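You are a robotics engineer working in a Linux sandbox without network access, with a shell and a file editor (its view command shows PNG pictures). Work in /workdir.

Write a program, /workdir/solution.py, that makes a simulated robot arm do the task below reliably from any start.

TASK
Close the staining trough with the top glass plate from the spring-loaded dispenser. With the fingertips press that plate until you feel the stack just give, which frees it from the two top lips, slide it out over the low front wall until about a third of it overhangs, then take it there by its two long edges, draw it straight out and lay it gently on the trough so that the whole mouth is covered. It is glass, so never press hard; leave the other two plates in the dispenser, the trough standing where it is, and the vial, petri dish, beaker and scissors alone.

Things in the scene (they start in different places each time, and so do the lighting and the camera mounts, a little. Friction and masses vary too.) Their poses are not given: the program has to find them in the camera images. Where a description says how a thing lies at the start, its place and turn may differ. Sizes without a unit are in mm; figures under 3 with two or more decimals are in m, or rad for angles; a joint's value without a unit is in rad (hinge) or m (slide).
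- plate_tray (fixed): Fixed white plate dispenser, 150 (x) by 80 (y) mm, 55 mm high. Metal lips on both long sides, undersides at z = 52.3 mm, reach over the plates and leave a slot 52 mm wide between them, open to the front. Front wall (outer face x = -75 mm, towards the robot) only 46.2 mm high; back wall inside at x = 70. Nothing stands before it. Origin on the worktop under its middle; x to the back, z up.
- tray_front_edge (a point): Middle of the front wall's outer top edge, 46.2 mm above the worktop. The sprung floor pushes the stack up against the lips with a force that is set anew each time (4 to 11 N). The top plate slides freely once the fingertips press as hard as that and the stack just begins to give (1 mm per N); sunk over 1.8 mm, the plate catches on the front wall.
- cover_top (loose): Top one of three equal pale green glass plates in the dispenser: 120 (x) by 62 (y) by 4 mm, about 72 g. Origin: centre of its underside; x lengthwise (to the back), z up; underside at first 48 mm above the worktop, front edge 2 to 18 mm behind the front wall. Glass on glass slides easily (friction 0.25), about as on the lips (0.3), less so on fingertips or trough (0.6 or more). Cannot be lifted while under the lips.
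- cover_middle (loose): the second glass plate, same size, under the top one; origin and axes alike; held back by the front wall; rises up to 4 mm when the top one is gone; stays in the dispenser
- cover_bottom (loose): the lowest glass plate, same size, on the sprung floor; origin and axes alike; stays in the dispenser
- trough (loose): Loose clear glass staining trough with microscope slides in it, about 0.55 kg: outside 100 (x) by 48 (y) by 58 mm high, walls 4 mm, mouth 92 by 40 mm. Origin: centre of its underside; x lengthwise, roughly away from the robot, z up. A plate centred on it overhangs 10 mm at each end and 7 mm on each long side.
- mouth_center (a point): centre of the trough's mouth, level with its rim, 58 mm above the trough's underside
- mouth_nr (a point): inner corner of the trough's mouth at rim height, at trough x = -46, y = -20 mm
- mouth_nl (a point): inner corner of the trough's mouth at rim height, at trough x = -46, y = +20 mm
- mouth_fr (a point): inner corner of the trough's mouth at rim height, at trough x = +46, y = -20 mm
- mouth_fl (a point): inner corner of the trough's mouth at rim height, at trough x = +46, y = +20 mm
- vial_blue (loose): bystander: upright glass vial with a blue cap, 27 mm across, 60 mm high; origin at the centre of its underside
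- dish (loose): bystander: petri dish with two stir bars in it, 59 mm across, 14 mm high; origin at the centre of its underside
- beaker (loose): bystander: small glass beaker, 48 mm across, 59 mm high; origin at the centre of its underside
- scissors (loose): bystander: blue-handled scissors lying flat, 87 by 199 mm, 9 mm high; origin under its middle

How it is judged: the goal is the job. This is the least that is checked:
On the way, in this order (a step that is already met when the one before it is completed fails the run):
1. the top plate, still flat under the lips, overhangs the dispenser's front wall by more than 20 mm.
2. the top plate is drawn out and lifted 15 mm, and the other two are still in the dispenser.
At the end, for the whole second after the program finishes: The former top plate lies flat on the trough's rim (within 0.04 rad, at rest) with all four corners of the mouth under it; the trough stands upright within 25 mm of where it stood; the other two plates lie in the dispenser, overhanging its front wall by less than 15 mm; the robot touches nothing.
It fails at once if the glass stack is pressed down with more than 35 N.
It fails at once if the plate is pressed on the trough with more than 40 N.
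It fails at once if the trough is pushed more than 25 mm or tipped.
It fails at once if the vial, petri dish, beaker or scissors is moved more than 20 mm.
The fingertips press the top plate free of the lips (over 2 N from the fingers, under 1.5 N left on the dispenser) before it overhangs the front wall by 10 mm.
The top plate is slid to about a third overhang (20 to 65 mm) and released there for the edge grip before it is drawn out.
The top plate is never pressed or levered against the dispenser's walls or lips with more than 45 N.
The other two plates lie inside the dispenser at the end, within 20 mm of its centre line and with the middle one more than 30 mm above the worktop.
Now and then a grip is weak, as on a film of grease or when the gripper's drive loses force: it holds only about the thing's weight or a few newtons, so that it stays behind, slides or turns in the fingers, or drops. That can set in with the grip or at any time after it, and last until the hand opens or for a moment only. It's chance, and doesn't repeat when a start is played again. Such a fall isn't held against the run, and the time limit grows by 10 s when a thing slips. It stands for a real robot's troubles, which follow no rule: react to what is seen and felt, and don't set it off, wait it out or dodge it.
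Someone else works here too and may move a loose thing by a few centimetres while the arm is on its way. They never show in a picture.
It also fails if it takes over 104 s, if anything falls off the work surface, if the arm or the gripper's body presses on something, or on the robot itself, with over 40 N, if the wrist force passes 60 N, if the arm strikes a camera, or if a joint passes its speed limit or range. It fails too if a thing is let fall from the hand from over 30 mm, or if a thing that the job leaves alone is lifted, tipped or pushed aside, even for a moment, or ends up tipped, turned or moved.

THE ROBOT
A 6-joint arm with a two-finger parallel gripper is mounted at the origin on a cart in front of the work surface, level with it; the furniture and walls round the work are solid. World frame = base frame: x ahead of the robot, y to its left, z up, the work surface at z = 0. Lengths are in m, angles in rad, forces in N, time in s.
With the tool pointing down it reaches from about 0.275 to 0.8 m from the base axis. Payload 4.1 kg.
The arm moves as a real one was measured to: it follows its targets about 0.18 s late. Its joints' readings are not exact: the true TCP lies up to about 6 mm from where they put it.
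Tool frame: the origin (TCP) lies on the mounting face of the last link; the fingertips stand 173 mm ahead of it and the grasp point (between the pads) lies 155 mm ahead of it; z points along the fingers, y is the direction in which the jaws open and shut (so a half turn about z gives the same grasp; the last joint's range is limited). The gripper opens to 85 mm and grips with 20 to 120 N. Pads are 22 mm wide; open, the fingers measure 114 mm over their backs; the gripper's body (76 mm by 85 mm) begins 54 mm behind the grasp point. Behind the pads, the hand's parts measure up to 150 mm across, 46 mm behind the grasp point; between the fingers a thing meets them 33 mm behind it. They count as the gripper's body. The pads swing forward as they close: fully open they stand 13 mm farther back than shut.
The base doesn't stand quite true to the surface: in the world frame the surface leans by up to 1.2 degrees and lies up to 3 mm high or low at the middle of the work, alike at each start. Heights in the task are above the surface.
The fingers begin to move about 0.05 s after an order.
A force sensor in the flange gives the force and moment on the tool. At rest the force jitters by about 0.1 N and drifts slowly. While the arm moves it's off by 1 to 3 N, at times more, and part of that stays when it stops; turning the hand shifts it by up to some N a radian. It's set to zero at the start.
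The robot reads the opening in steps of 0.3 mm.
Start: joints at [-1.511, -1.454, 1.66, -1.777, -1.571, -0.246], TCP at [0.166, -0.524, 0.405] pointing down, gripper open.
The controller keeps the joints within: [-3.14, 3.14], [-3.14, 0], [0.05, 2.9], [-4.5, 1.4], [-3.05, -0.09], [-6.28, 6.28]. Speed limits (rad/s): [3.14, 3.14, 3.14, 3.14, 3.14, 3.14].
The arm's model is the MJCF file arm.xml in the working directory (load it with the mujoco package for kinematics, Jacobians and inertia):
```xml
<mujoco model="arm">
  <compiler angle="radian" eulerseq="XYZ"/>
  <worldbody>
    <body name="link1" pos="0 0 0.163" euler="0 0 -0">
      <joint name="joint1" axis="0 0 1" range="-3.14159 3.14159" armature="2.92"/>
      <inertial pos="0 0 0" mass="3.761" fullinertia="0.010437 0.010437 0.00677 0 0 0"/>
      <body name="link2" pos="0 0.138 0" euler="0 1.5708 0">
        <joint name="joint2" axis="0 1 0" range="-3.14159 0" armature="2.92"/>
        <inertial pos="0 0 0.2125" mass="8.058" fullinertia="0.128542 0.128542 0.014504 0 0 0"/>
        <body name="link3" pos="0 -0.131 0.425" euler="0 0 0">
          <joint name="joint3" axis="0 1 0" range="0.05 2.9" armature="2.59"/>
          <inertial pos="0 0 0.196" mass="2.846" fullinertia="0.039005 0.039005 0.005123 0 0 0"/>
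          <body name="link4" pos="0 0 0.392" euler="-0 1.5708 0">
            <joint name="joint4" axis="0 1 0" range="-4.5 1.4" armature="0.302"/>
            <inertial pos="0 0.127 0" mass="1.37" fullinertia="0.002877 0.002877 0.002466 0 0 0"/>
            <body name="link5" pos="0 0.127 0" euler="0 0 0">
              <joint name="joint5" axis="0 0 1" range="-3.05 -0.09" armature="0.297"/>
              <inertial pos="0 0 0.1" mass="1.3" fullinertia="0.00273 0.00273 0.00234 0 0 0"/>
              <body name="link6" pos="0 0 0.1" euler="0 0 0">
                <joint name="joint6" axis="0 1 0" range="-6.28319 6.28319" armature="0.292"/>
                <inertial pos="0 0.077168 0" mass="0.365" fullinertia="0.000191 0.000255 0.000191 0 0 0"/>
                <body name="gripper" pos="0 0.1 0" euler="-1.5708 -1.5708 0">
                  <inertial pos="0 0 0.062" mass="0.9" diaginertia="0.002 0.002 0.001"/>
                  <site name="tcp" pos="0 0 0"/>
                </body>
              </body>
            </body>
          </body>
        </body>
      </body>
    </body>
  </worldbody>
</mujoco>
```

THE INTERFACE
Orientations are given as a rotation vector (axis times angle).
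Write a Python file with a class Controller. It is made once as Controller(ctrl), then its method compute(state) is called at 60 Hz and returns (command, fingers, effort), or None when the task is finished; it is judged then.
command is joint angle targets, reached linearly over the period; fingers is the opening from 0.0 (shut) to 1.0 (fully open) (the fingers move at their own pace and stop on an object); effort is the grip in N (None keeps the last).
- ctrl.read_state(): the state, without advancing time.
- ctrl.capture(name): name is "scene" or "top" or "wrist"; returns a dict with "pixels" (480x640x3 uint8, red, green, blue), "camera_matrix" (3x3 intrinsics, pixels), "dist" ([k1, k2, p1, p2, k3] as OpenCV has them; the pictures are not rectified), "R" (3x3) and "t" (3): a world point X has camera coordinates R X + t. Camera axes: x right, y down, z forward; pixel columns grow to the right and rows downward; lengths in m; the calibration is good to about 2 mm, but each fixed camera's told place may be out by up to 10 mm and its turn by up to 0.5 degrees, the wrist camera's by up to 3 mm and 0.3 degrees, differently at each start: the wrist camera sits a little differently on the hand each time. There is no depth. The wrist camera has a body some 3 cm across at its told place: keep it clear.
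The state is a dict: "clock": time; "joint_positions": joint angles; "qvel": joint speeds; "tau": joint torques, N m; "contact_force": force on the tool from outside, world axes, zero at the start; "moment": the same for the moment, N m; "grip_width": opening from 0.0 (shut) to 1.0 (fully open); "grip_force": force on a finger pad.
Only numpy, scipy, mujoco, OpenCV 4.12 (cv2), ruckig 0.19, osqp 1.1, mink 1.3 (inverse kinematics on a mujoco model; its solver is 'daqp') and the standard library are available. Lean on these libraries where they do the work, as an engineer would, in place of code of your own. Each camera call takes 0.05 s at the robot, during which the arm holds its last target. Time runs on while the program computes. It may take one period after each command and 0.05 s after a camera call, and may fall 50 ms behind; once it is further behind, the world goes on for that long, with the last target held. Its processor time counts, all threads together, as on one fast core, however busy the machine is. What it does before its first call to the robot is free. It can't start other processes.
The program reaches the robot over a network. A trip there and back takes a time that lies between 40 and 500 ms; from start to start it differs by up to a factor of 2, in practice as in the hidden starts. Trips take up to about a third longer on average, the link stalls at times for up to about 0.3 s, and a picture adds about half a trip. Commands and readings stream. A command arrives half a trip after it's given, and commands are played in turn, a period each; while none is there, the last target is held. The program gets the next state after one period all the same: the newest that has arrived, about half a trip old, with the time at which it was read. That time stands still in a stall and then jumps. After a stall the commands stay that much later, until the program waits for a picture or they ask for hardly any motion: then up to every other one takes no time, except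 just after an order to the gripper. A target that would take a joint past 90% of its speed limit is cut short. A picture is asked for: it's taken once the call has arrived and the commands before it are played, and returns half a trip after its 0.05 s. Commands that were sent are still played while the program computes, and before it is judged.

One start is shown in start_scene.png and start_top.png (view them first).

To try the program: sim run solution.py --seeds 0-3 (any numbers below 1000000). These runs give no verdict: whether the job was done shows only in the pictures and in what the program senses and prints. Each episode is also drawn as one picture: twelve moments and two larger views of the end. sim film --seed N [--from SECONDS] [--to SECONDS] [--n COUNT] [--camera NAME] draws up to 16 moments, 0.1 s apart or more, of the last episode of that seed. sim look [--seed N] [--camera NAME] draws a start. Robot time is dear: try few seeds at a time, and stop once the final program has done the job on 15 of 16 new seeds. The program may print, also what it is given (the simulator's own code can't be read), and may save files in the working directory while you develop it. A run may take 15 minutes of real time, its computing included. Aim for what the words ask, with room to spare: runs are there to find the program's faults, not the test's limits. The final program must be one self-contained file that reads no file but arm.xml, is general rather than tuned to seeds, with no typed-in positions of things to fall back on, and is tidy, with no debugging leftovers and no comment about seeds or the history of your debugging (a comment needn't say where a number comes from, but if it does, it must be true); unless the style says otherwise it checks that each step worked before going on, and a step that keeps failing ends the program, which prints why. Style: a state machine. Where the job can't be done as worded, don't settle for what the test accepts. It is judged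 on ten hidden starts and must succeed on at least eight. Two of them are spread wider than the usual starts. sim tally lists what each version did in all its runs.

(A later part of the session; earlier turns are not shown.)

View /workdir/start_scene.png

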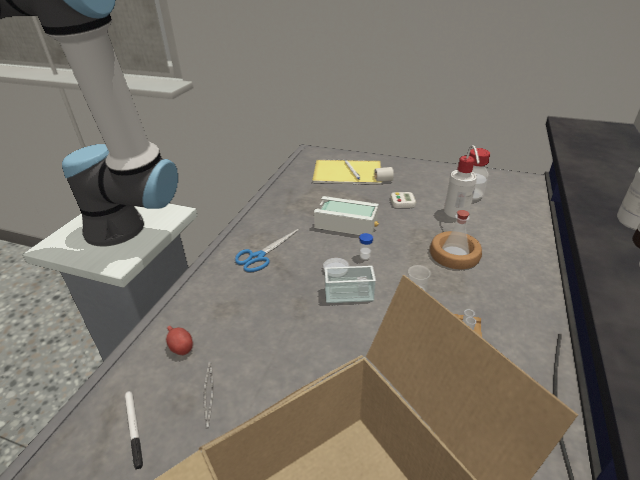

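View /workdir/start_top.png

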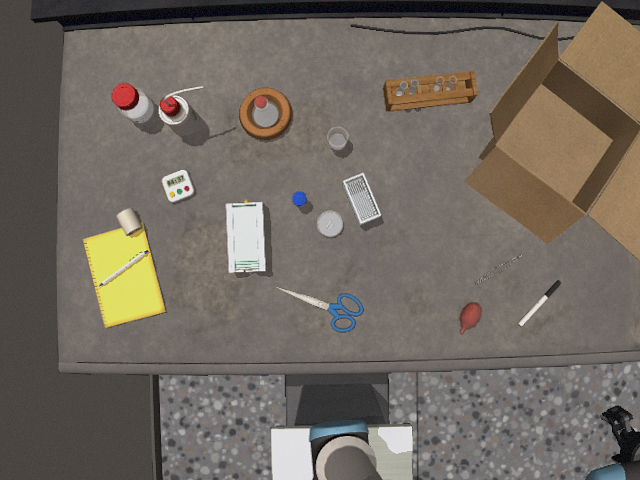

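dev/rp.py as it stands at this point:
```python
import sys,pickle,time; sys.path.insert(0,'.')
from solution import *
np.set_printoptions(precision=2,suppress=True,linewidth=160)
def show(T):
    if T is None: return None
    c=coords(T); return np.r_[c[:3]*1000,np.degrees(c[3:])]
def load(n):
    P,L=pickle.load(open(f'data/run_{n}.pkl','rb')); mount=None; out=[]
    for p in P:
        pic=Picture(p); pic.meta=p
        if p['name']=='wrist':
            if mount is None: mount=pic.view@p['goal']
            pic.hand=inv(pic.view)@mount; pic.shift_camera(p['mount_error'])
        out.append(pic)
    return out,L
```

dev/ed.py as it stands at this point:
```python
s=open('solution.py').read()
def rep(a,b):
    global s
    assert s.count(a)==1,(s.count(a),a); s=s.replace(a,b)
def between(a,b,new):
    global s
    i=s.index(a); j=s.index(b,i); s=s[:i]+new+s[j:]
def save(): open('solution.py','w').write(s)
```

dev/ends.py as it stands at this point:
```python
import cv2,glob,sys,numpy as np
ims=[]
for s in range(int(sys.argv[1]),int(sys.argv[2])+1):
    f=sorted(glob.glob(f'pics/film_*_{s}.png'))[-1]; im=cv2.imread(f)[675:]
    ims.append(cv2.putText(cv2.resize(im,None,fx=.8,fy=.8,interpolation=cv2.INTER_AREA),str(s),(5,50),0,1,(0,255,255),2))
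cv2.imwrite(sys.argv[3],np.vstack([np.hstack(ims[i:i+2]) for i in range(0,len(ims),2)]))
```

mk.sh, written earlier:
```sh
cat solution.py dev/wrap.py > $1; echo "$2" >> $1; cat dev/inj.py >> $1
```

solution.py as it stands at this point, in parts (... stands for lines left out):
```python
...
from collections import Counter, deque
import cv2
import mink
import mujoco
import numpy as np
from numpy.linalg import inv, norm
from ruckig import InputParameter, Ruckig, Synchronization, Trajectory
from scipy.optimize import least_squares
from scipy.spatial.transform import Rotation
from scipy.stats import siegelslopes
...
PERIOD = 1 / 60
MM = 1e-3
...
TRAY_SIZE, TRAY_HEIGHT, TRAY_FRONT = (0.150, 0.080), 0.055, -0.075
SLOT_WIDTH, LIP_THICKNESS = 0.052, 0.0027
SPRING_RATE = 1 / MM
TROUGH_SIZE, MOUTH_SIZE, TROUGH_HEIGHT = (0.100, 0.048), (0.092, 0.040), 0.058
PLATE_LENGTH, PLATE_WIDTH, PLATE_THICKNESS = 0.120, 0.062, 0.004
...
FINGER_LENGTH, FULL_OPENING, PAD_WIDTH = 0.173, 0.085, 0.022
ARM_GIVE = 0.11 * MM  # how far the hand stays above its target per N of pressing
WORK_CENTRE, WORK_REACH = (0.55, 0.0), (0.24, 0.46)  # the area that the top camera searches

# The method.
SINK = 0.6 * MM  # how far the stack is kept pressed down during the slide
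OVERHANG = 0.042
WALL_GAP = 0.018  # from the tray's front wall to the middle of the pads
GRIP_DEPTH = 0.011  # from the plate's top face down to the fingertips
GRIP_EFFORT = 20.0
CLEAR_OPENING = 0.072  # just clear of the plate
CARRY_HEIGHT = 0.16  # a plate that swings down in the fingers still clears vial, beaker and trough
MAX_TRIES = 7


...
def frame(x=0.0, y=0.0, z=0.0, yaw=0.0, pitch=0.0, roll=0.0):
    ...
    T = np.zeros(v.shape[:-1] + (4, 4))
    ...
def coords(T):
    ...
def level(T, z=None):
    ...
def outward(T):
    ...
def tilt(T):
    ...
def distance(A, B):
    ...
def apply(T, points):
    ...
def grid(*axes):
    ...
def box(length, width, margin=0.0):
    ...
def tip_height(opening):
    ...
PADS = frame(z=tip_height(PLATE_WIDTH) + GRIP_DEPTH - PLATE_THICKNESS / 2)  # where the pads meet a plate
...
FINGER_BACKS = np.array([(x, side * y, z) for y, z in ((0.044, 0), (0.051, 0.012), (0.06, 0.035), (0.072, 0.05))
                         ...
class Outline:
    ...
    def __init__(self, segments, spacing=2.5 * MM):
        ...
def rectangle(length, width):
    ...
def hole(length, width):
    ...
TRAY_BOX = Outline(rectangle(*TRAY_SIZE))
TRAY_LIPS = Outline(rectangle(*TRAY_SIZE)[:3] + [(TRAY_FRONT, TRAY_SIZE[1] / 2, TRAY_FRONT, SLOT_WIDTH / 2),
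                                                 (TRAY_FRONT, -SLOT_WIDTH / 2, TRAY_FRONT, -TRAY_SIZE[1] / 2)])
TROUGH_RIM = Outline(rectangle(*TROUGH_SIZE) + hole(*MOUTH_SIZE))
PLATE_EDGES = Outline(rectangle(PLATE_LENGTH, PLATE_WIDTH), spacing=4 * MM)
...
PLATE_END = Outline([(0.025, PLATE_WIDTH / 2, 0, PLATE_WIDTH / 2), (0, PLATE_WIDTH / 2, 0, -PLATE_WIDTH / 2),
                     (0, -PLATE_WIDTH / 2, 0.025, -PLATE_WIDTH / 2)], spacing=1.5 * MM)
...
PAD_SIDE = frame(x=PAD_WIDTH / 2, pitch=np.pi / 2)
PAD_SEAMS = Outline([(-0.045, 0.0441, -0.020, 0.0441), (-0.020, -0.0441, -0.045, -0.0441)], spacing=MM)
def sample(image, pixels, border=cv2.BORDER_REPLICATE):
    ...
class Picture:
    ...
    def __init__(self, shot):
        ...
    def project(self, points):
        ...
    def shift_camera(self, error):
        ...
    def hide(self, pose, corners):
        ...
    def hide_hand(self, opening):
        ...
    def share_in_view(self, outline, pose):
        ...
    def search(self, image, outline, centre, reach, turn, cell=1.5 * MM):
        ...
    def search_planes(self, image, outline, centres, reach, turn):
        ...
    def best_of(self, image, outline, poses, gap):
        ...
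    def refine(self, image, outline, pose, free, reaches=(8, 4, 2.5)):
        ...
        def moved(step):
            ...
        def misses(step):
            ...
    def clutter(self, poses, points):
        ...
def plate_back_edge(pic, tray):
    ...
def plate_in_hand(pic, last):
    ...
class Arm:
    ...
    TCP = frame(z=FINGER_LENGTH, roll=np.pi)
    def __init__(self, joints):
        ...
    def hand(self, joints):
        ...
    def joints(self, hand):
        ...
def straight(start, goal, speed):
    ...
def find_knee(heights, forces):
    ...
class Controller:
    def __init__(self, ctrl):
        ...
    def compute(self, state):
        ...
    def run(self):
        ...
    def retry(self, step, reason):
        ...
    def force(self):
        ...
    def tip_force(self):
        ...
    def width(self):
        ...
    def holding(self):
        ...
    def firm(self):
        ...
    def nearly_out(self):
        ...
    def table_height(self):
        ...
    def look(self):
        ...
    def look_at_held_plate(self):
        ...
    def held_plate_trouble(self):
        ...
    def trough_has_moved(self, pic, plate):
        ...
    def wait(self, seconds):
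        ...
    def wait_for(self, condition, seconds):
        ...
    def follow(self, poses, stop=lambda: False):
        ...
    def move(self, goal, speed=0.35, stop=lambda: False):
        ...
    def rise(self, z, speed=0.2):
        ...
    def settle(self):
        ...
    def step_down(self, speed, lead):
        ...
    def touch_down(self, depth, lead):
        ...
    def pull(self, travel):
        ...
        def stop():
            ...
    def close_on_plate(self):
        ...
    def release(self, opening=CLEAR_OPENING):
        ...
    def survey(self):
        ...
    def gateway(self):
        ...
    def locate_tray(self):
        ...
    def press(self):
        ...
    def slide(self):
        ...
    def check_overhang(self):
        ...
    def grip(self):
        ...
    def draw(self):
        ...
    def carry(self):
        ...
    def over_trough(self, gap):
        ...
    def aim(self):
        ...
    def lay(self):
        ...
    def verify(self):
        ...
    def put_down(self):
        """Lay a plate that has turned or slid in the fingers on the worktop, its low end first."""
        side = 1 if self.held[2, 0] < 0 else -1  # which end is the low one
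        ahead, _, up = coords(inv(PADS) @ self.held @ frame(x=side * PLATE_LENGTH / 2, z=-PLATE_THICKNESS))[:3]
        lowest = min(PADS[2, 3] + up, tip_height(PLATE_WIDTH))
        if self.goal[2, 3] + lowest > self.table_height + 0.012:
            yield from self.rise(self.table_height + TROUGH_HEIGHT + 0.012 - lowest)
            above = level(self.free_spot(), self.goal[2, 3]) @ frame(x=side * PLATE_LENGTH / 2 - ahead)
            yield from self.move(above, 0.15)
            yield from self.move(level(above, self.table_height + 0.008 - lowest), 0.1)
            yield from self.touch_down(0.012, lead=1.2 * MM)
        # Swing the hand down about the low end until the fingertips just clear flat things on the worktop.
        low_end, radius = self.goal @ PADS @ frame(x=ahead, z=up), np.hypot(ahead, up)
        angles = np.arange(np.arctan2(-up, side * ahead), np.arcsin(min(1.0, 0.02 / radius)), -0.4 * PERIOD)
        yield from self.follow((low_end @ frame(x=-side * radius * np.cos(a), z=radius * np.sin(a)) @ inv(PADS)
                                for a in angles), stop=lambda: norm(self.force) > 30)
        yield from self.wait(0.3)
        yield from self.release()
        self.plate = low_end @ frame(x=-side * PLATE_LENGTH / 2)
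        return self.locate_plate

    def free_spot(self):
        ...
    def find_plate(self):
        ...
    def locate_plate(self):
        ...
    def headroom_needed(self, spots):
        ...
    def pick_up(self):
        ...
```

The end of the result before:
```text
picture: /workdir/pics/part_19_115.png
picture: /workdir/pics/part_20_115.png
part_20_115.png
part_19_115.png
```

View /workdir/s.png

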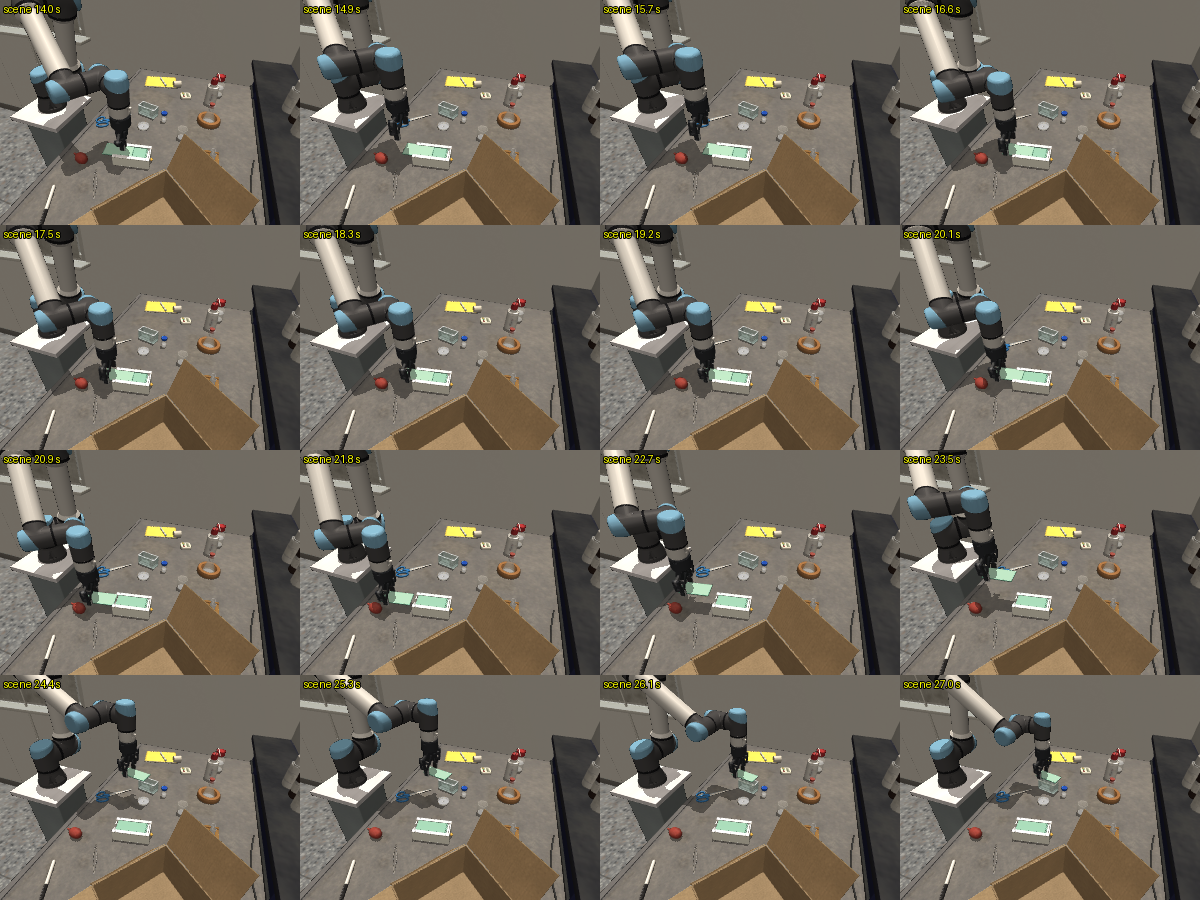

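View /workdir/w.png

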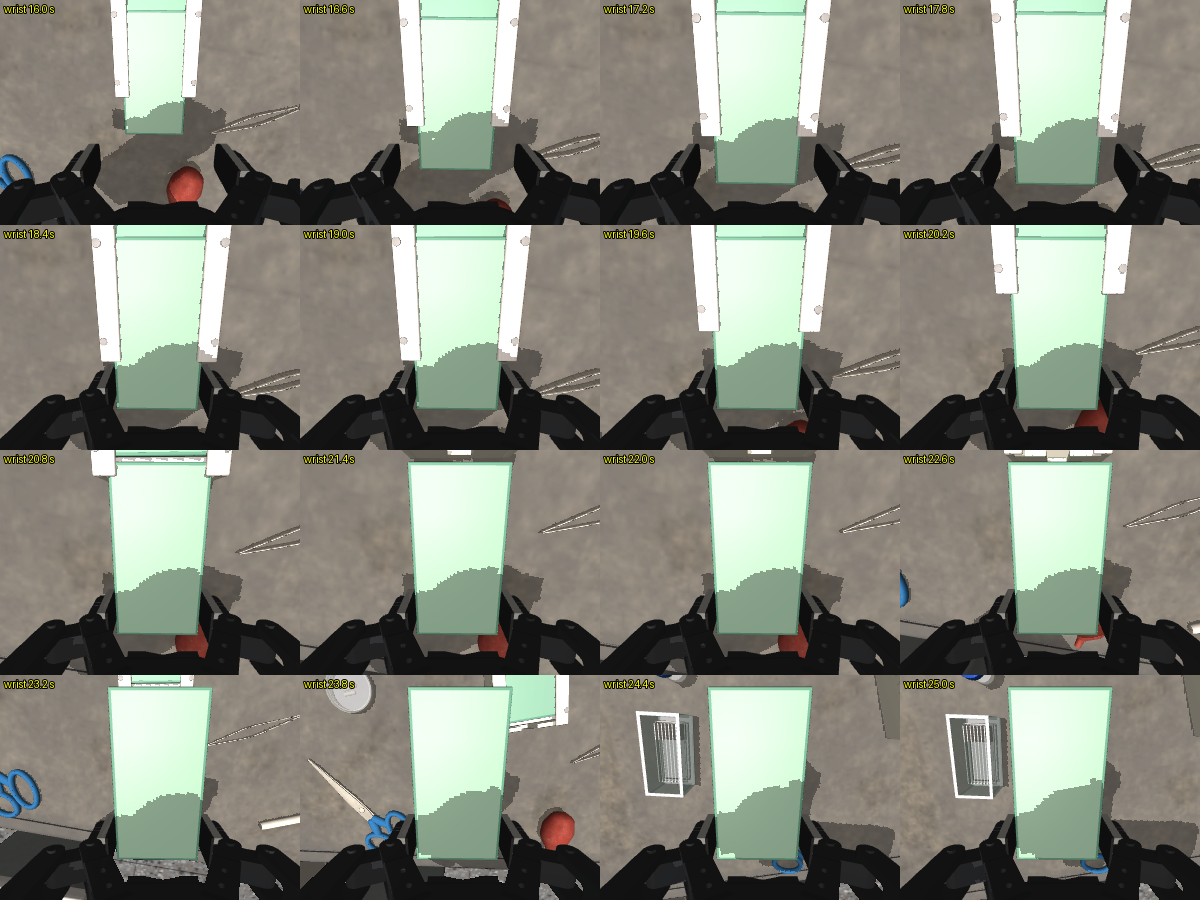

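```bash
cd /workdir; cat > dev/t7.py <<'E'
from rp import *
import glob
for f in sorted(glob.glob('data/run_*.pkl')):
    P,_=load(f[9:14])
    for i,p in enumerate(P):
        r,g,b=cv2.split(p.rgb); m=((r>1.55*g)&(r>1.55*b)&(r>45)&(abs(g-b)<.25*r)).astype(np.uint8)
        for c in cv2.findContours(m,cv2.RETR_EXTERNAL,cv2.CHAIN_APPROX_NONE)[0]:
            if len(c)<40: continue
            u=cv2.undistortPoints(c.astype(np.float32),p.K,p.dist)[:,0]; Tw=inv(p.view)
            d=np.c_[u,np.ones(len(u))]@Tw[:3,:3].T; X=Tw[:3,3]+d*((0.026-Tw[2,3])/d[:,2:])
            cx,cy=X[:,:2].mean(0)
            if .3<cx<.45 and -.36<cy<-.15:
                d/=norm(d,axis=1,keepdims=True); a=d.mean(0); a/=norm(a); e1=np.cross(a,[1,0,0]); e1/=norm(e1); e2=np.cross(a,e1)
                D=norm([cx,cy,.026]-Tw[:3,3]); q=np.c_[d@e1,d@e2]*D*1000
                print(f[9:14],i,p.meta['name'],round(cx,3),round(cy,3),np.sort(cv2.minAreaRect(q.astype(np.float32))[1])+D*1000/p.K[0,0])
E
python dev/t7.py
```

```text
05155 0 top 0.386 -0.317 [43.41 74.42]
05155 2 wrist 0.414 -0.333 [ 8.78 31.68]
11336 0 top 0.349 -0.261 [45.57 69.62]
17774 0 top 0.414 -0.24 [46.54 71.14]
20994 0 top 0.412 -0.261 [45.39 71.93]
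29373 0 top 0.37 -0.302 [43.31 75.74]
32983 0 top 0.402 -0.281 [47.86 67.73]
32983 1 wrist 0.386 -0.274 [ 7.48 52.71]
39678 0 top 0.367 -0.266 [44.   72.73]
39678 1 wrist 0.359 -0.275 [29.46 70.32]
40429 0 top 0.363 -0.303 [43.07 74.87]
40429 1 wrist 0.358 -0.277 [18.7 46.9]
40429 2 wrist 0.382 -0.31 [25.13 42.38]
43040 0 top 0.391 -0.299 [44.35 74.4 ]
43040 6 wrist 0.415 -0.3 [13.53 30.65]
46913 0 top 0.387 -0.314 [47.66 71.74]
46913 1 wrist 0.397 -0.3 [ 9.61 22.29]
51079 0 top 0.413 -0.241 [44.29 73.9 ]
51079 2 wrist 0.431 -0.265 [30.58 35.12]
51079 3 wrist 0.43 -0.265 [30.94 35.1 ]
51079 5 wrist 0.43 -0.265 [31.01 35.67]
60803 0 top 0.356 -0.326 [46.52 71.4 ]
84194 0 top 0.359 -0.255 [44.3  73.18]
92947 0 top 0.375 -0.311 [46.09 73.12]
92947 5 wrist 0.339 -0.302 [ 4.8 10.5]
92947 5 wrist 0.39 -0.321 [12.15 21.03]
92947 6 wrist 0.371 -0.323 [45.19 51.85]
93917 0 top 0.386 -0.302 [45.11 73.85]
93917 5 top 0.386 -0.302 [44.86 74.27]
96658 0 top 0.389 -0.273 [44.22 73.16]
96658 1 wrist 0.392 -0.266 [31.37 70.86]
```

```bash
cd /workdir; python - <<'E'
import sys; sys.path.insert(0,'dev')
from ed import *
rep("GRIP_DEPTH = 0.011  # from the plate's top face down to the fingertips","GRIP_DEPTH = 0.005  # from the plate's top face down to the fingertips, which so pass over what the plate does")
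rep("which so pass over what the plate does","little, so they clear things on the worktop")
rep("down to the fingertips, little, so","down to the fingertips; small, so that")
rep("0.02 / radius","0.015 / radius")
save()
E
grep -n "^GRIP_DEPTH" solution.py; cat solution.py dev/wrap.py > d.py; sim run d.py --seeds 115; sh dev/mk.sh i1.py "STATE,T0,DUR,OPEN,SHIFT='carry',1.2,0.6,61.62,0"; sim run i1.py --seeds 23; sim tally | tail -2
```

```text
45:GRIP_DEPTH = 0.005  # from the plate's top face down to the fingertips; small, so that they clear things on the worktop
seed 115: ran (35.65 s, 0.99 s of it while the program computed)
  peaks (forces smoothed over 0.04 s; joint_speed as a share of its limit): {'wrist_N': 7.76, 'joint_speed': 0.35}
  printed:
      2.5 survey [ 583.   -210.     11.17] [538.   112.   -11.74] | s0.93 s0.81
      4.7 locate_tray [ 589.01 -211.92   56.31   10.73] [0.9  0.87 0.  ] 0.0655 | r1.00 s0.96 r1.00
      9.2 press 6.75 -3.4959 |
     13.6 slide 0.003 sink [0.48 0.59 0.84] |
    The stack gave at 6.7 N; the plate overhangs by 42 mm.
     15.2 check_overhang 0.0419 | s0.99 r1.00
     18.3 grip |
     21.6 draw [35.91 -0.23 11.69 -0.25 -0.17 -0.  ] [4.39 1.17 1.73] | r1.00
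     24.8 carry [546.37 109.4   60.39 -13.42] [35.89 -0.26 11.69 -0.22 -0.22 -0.  ] | r1.00 s0.92 s0.85 s0.72 r1.00
     26.6 aim [35.89 -0.28 11.68 -0.21 -0.2  -0.  ] | r1.00 s0.07 r0.00
     32.4 lay 7.6725 gap -1.5351 |
    Done: the plate covers the trough's mouth with 11 mm to spare.
     34.1 verify [ 0.69  0.43  3.73  0.03 -0.97 -0.41] | s0.98 r1.00 s0.09 r0.06
    LOG data/run_55310.pkl
seed 115 drawn, picture: /workdir/pics/film_43_115.png
1 run
seed 23: ran (61.27 s, 1.4 s of it while the program computed)
  peaks (forces smoothed over 0.04 s; joint_speed as a share of its limit): {'wrist_N': 27.31, 'joint_speed': 0.35}
  printed:
      2.4 survey [619.  114.  -14.9] [ 602.   -130.      7.83] | s0.95 s0.78
      5.0 locate_tray [619.45 115.64  56.84 -13.61] [-0.62  0.15  0.  ] 0.0625 | r1.00 s0.96 r1.00
     12.0 press 7.61 1.8849 |
     16.2 slide 0.0105 sink [0.35 0.42 0.92] |
    The stack gave at 7.6 N; the plate overhangs by 40 mm.
     17.9 check_overhang 0.0404 | s0.99 r1.00
     21.0 grip |
     24.4 draw [38.1  -0.56 11.74 -0.57 -0.05  0.  ] [5.46 0.97 2.27] | r1.00
    27.5 s: the plate has left the fingers; next: find_plate
     27.5 carry |
     33.1 find_plate [370.45 115.64  20.    -9.47   0.     0.  ] | s0.95
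     35.7 locate_plate [369.47 115.24   6.41 -11.12   0.     0.  ] -0.0 [0.] | s0.97 s0.96 s0.80 s0.74 s0.58 s0.41 r1.00
     46.7 pick_up [ 1.02 -0.17  9.03  0.03 -0.06  0.  ] 25.7472 | r1.00
     49.8 carry [ 603.89 -127.88   64.58    6.57] [ 1.02 -0.15  8.73  0.02 -0.27 -0.  ] | r1.00 s0.52 s0.69 s0.67 r0.86
     51.8 aim [ 1.03 -0.14  8.87  0.   -0.25  0.  ] | r1.00 s0.05 r0.00
     57.9 lay 7.008 gap -1.8283 |
    Done: the plate covers the trough's mouth with 11 mm to spare.
     59.6 verify [-0.3   0.39  2.93  0.08 -0.07 -1.34] | s0.99 r1.00 s0.10 r0.08
    LOG data/run_65389.pkl
seed 23 drawn, picture: /workdir/pics/film_44_23.png
1 run
version 16, i1.py: 1 runs, on seeds 23; peak wrist force 27 N, highest fall 65 mm, largest shift of a thing to be left alone 1 mm
The program as it stands hasn't run.
```

```bash
cd /workdir; sim tally | tail -3 | head -1; sim run solution.py --seeds 200-207 | grep -v drawn; sim tally | tail -1
```

```text
version 15, d.py: 1 runs, on seeds 115; peak wrist force 8 N, highest fall 0 mm, largest shift of a thing to be left alone 0 mm
seed 200: ran (35.98 s, 0.82 s of it while the program computed)
  peaks (forces smoothed over 0.04 s; joint_speed as a share of its limit): {'wrist_N': 7.23, 'joint_speed': 0.34}
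  printed:
    The stack gave at 6.1 N; the plate overhangs by 42 mm.
    Done: the plate covers the trough's mouth with 10 mm to spare.
seed 201: ran (38.96 s, 0.92 s of it while the program computed)
  peaks (forces smoothed over 0.04 s; joint_speed as a share of its limit): {'wrist_N': 6.75, 'joint_speed': 0.31}
  printed:
    The stack gave at 5.6 N; the plate overhangs by 42 mm.
    Done: the plate covers the trough's mouth with 11 mm to spare.
seed 202: ran (37.76 s, 0.88 s of it while the program computed)
  peaks (forces smoothed over 0.04 s; joint_speed as a share of its limit): {'wrist_N': 9.65, 'joint_speed': 0.29}
  printed:
    The stack gave at 8.6 N; the plate overhangs by 41 mm.
    Done: the plate covers the trough's mouth with 11 mm to spare.
seed 203: ran (59.39 s, 0.89 s of it while the program computed)
  peaks (forces smoothed over 0.04 s; joint_speed as a share of its limit): {'wrist_N': 11.17, 'joint_speed': 0.29}
  printed:
    The stack gave at 9.7 N; the plate overhangs by 41 mm.
    20.7 s: the grip failed with the plate still in the tray; next: check_overhang
    The stack gave at 9.7 N; the plate overhangs by 41 mm.
    29.4 s: the grip failed with the plate still in the tray; next: check_overhang
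    The stack gave at 9.7 N; the plate overhangs by 41 mm.
    35.7 s: the fingers have no firm hold on the plate; next: check_overhang
    The stack gave at 9.7 N; the plate overhangs by 41 mm.
    Done: the plate covers the trough's mouth with 9 mm to spare.
seed 204: ran (38.08 s, 0.68 s of it while the program computed)
  peaks (forces smoothed over 0.04 s; joint_speed as a share of its limit): {'wrist_N': 9.06, 'joint_speed': 0.29}
  printed:
    The stack gave at 7.9 N; the plate overhangs by 41 mm.
    Done: the plate covers the trough's mouth with 10 mm to spare.
seed 205: ran (45.6 s, 1.3 s of it while the program computed)
  peaks (forces smoothed over 0.04 s; joint_speed as a share of its limit): {'wrist_N': 10.32, 'joint_speed': 0.3}
  printed:
    The stack gave at 9.0 N; the plate overhangs by 41 mm.
    22.9 s: the grip failed with the plate still in the tray; next: check_overhang
    The stack gave at 9.0 N; the plate overhangs by 41 mm.
    Done: the plate covers the trough's mouth with 9 mm to spare.
seed 206: ran (38.48 s, 0.86 s of it while the program computed)
  peaks (forces smoothed over 0.04 s; joint_speed as a share of its limit): {'wrist_N': 10.3, 'joint_speed': 0.48}
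  printed:
    The stack gave at 9.0 N; the plate overhangs by 41 mm.
    Done: the plate covers the trough's mouth with 10 mm to spare.
seed 207: ran (38.27 s, 1.11 s of it while the program computed)
  peaks (forces smoothed over 0.04 s; joint_speed as a share of its limit): {'wrist_N': 7.39, 'joint_speed': 0.31}
  printed:
    The stack gave at 6.4 N; the plate overhangs by 41 mm.
    Done: the plate covers the trough's mouth with 10 mm to spare.
8 run
version 17, solution.py as it stands: 8 runs, on seeds 200-207; peak wrist force 11 N, highest fall 0 mm, largest shift of a thing to be left alone 0 mm
```

```bash
cd /workdir; sim run solution.py --seeds 208-215 | grep -v drawn; sim tally | tail -1; python dev/ends.py 200 207 e1.png; python dev/ends.py 208 215 e2.png
```

View /workdir/e1.png

View /workdir/e2.png

```text
seed 208: ran (40.99 s, 1.02 s of it while the program computed)
  peaks (forces smoothed over 0.04 s; joint_speed as a share of its limit): {'wrist_N': 10.02, 'joint_speed': 0.29}
  printed:
    The stack gave at 8.6 N; the plate overhangs by 42 mm.
    Done: the plate covers the trough's mouth with 11 mm to spare.
seed 209: ran (34.68 s, 1.05 s of it while the program computed)
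  peaks (forces smoothed over 0.04 s; joint_speed as a share of its limit): {'wrist_N': 7.96, 'joint_speed': 0.31}
  printed:
    The stack gave at 6.9 N; the plate overhangs by 41 mm.
    Done: the plate covers the trough's mouth with 10 mm to spare.
seed 210: ran (40.47 s, 1.14 s of it while the program computed)
  peaks (forces smoothed over 0.04 s; joint_speed as a share of its limit): {'wrist_N': 10.6, 'joint_speed': 0.28}
  printed:
    The stack gave at 9.5 N; the plate overhangs by 42 mm.
    Done: the plate covers the trough's mouth with 11 mm to spare.
seed 211: ran (38.87 s, 0.92 s of it while the program computed)
  peaks (forces smoothed over 0.04 s; joint_speed as a share of its limit): {'wrist_N': 9.74, 'joint_speed': 0.3}
  printed:
    The stack gave at 8.6 N; the plate overhangs by 41 mm.
    Done: the plate covers the trough's mouth with 10 mm to spare.
seed 212: ran (46.84 s, 1.47 s of it while the program computed)
  peaks (forces smoothed over 0.04 s; joint_speed as a share of its limit): {'wrist_N': 7.71, 'joint_speed': 0.25}
  printed:
    The stack gave at 4.3 N; the plate overhangs by 42 mm.
    23.1 s: the grip failed with the plate still in the tray; next: check_overhang
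    The stack gave at 4.3 N; the plate overhangs by 41 mm.
    35.1 s: the trough is not in full view; next: carry
    Done: the plate covers the trough's mouth with 11 mm to spare.
seed 213: ran (35.42 s, 0.74 s of it while the program computed)
  peaks (forces smoothed over 0.04 s; joint_speed as a share of its limit): {'wrist_N': 10.49, 'joint_speed': 0.37}
  printed:
    The stack gave at 9.0 N; the plate overhangs by 41 mm.
    Done: the plate covers the trough's mouth with 11 mm to spare.
seed 214: ran (34.98 s, 0.8 s of it while the program computed)
  peaks (forces smoothed over 0.04 s; joint_speed as a share of its limit): {'wrist_N': 6.29, 'joint_speed': 0.29}
  printed:
    The stack gave at 4.7 N; the plate overhangs by 42 mm.
    Done: the plate covers the trough's mouth with 11 mm to spare.
seed 215: ran (39.6 s, 0.91 s of it while the program computed)
  peaks (forces smoothed over 0.04 s; joint_speed as a share of its limit): {'wrist_N': 8.3, 'joint_speed': 0.3}
  printed:
    The stack gave at 5.4 N; the plate overhangs by 42 mm.
    Done: the plate covers the trough's mouth with 10 mm to spare.
8 run
version 17, solution.py as it stands: 16 runs, on seeds 200-215; peak wrist force 11 N, highest fall 0 mm, largest shift of a thing to be left alone 0 mm
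```

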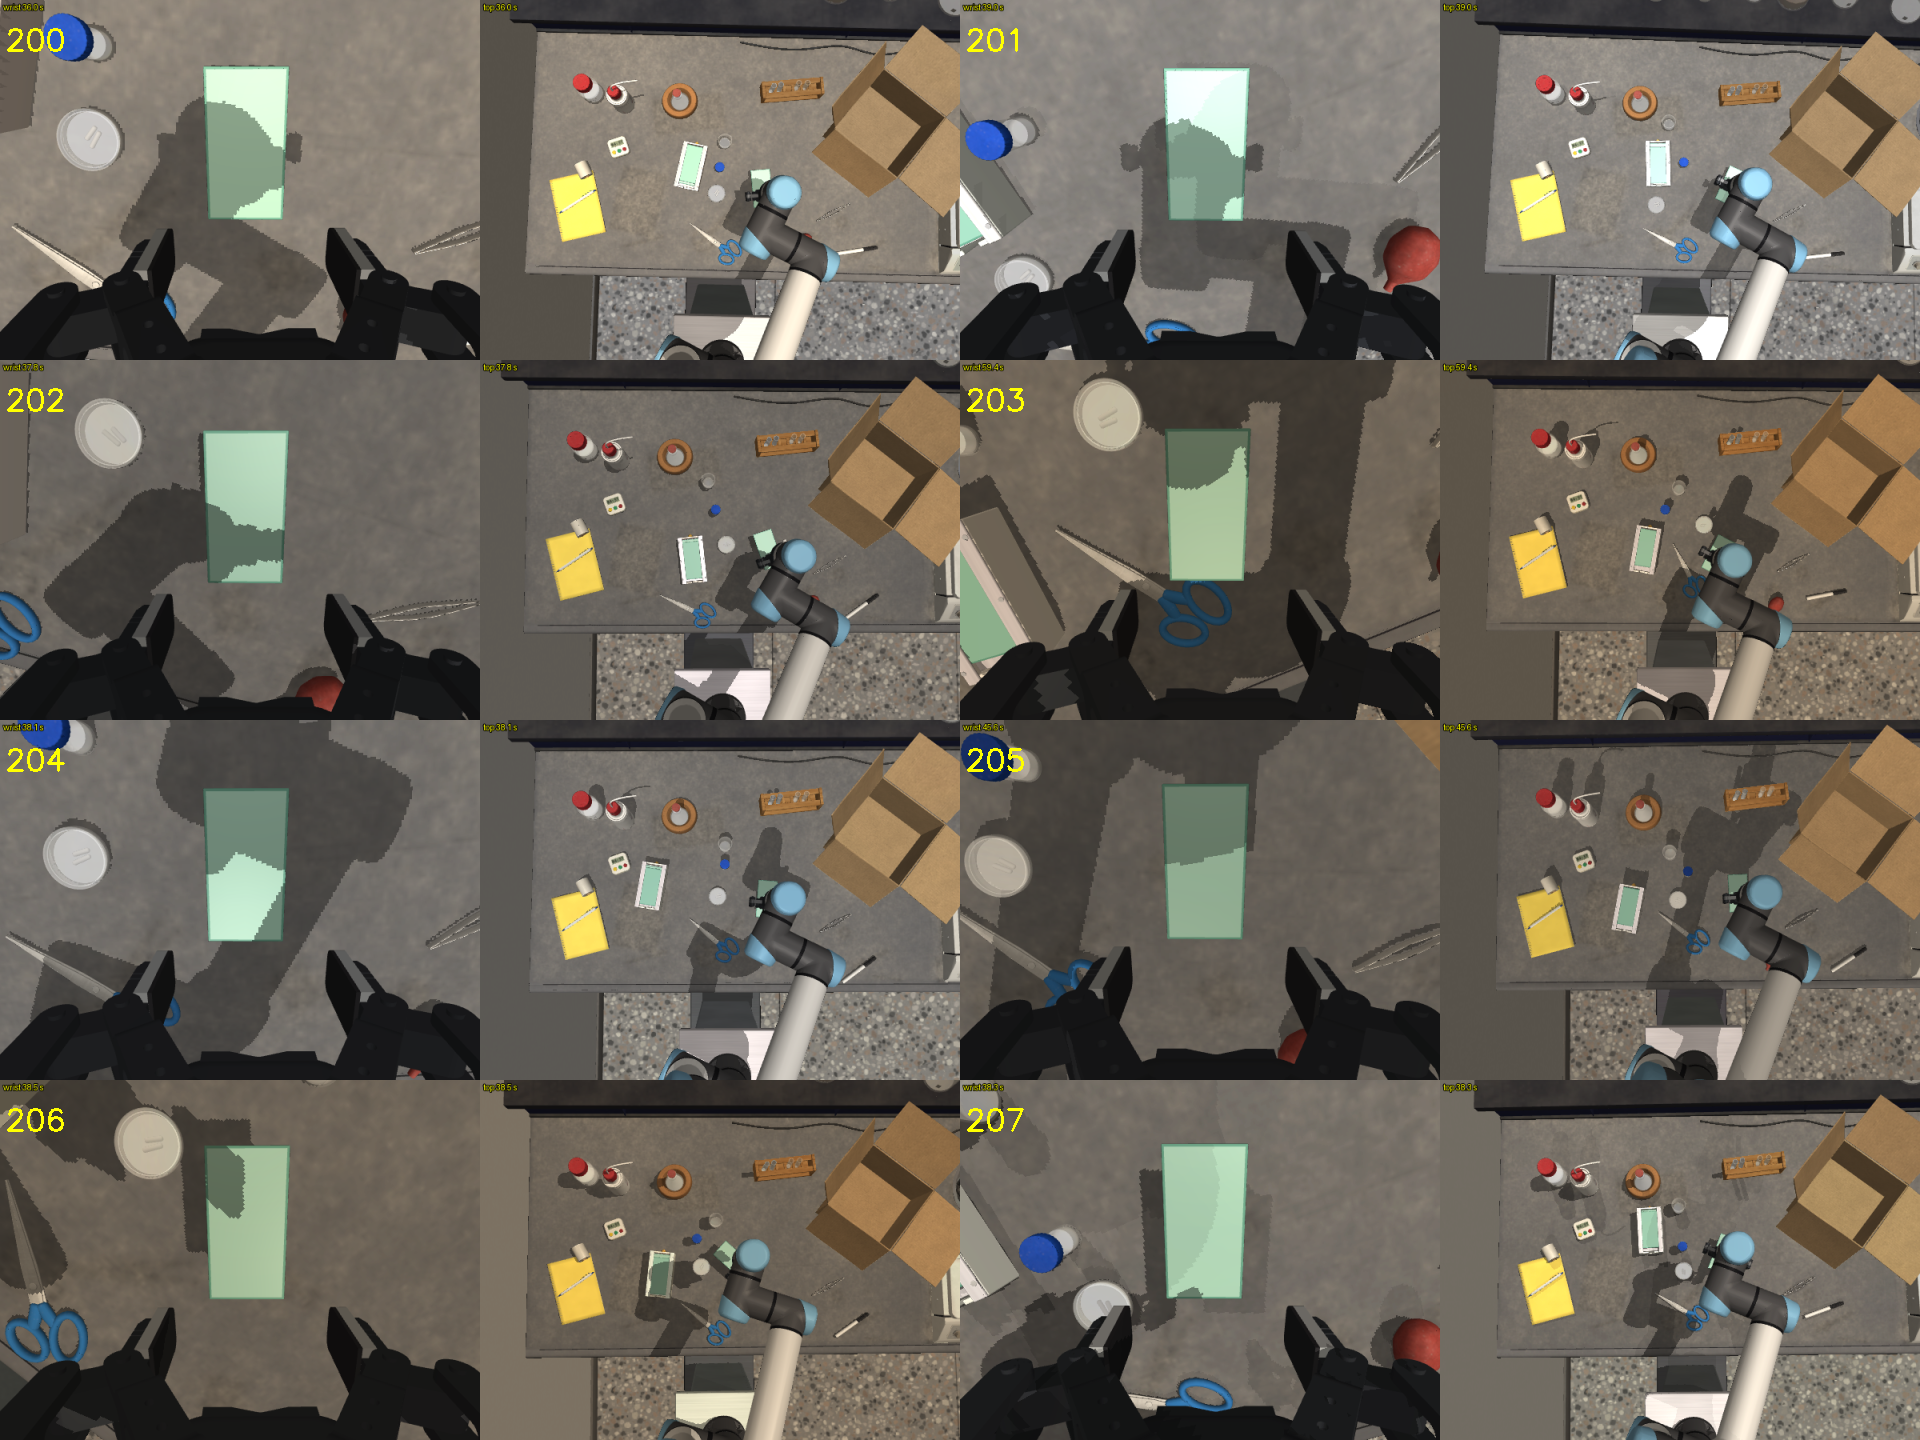

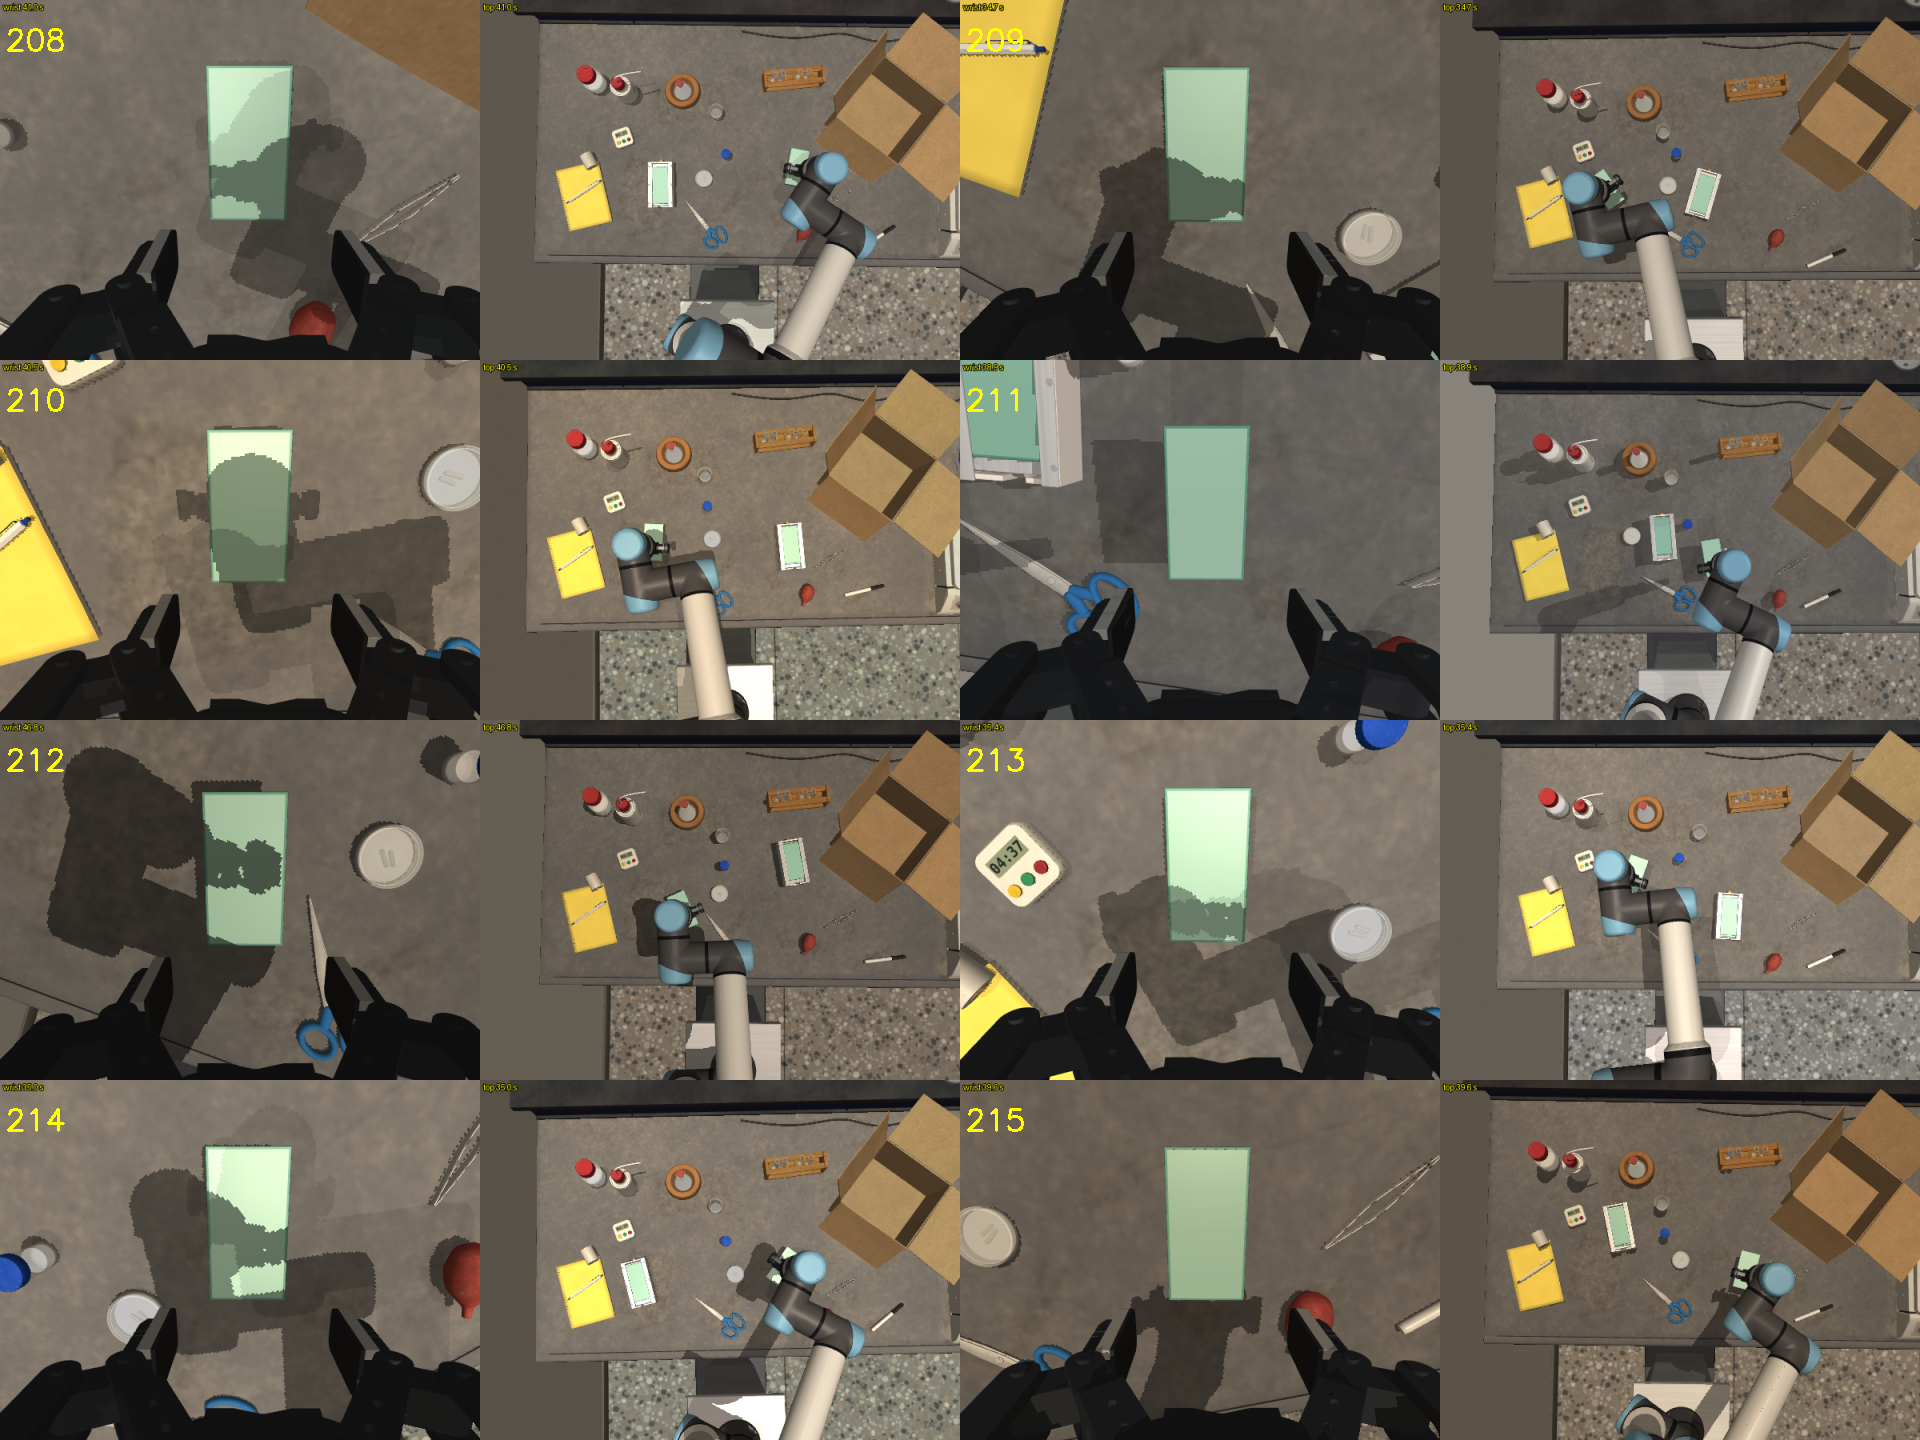

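```bash
cd /workdir; rm -f d.py i1.py m.png s.png w.png e1.png e2.png; grep -n -i "seed\|pickle\|debug\|open(" solution.py; sim tally | tail -1; ls
```

```text
version 17, solution.py as it stands: 16 runs, on seeds 200-215; peak wrist force 11 N, highest fall 0 mm, largest shift of a thing to be left alone 0 mm
arm.xml
data
dev
pics
solution.py
start_scene.png
start_top.png
```

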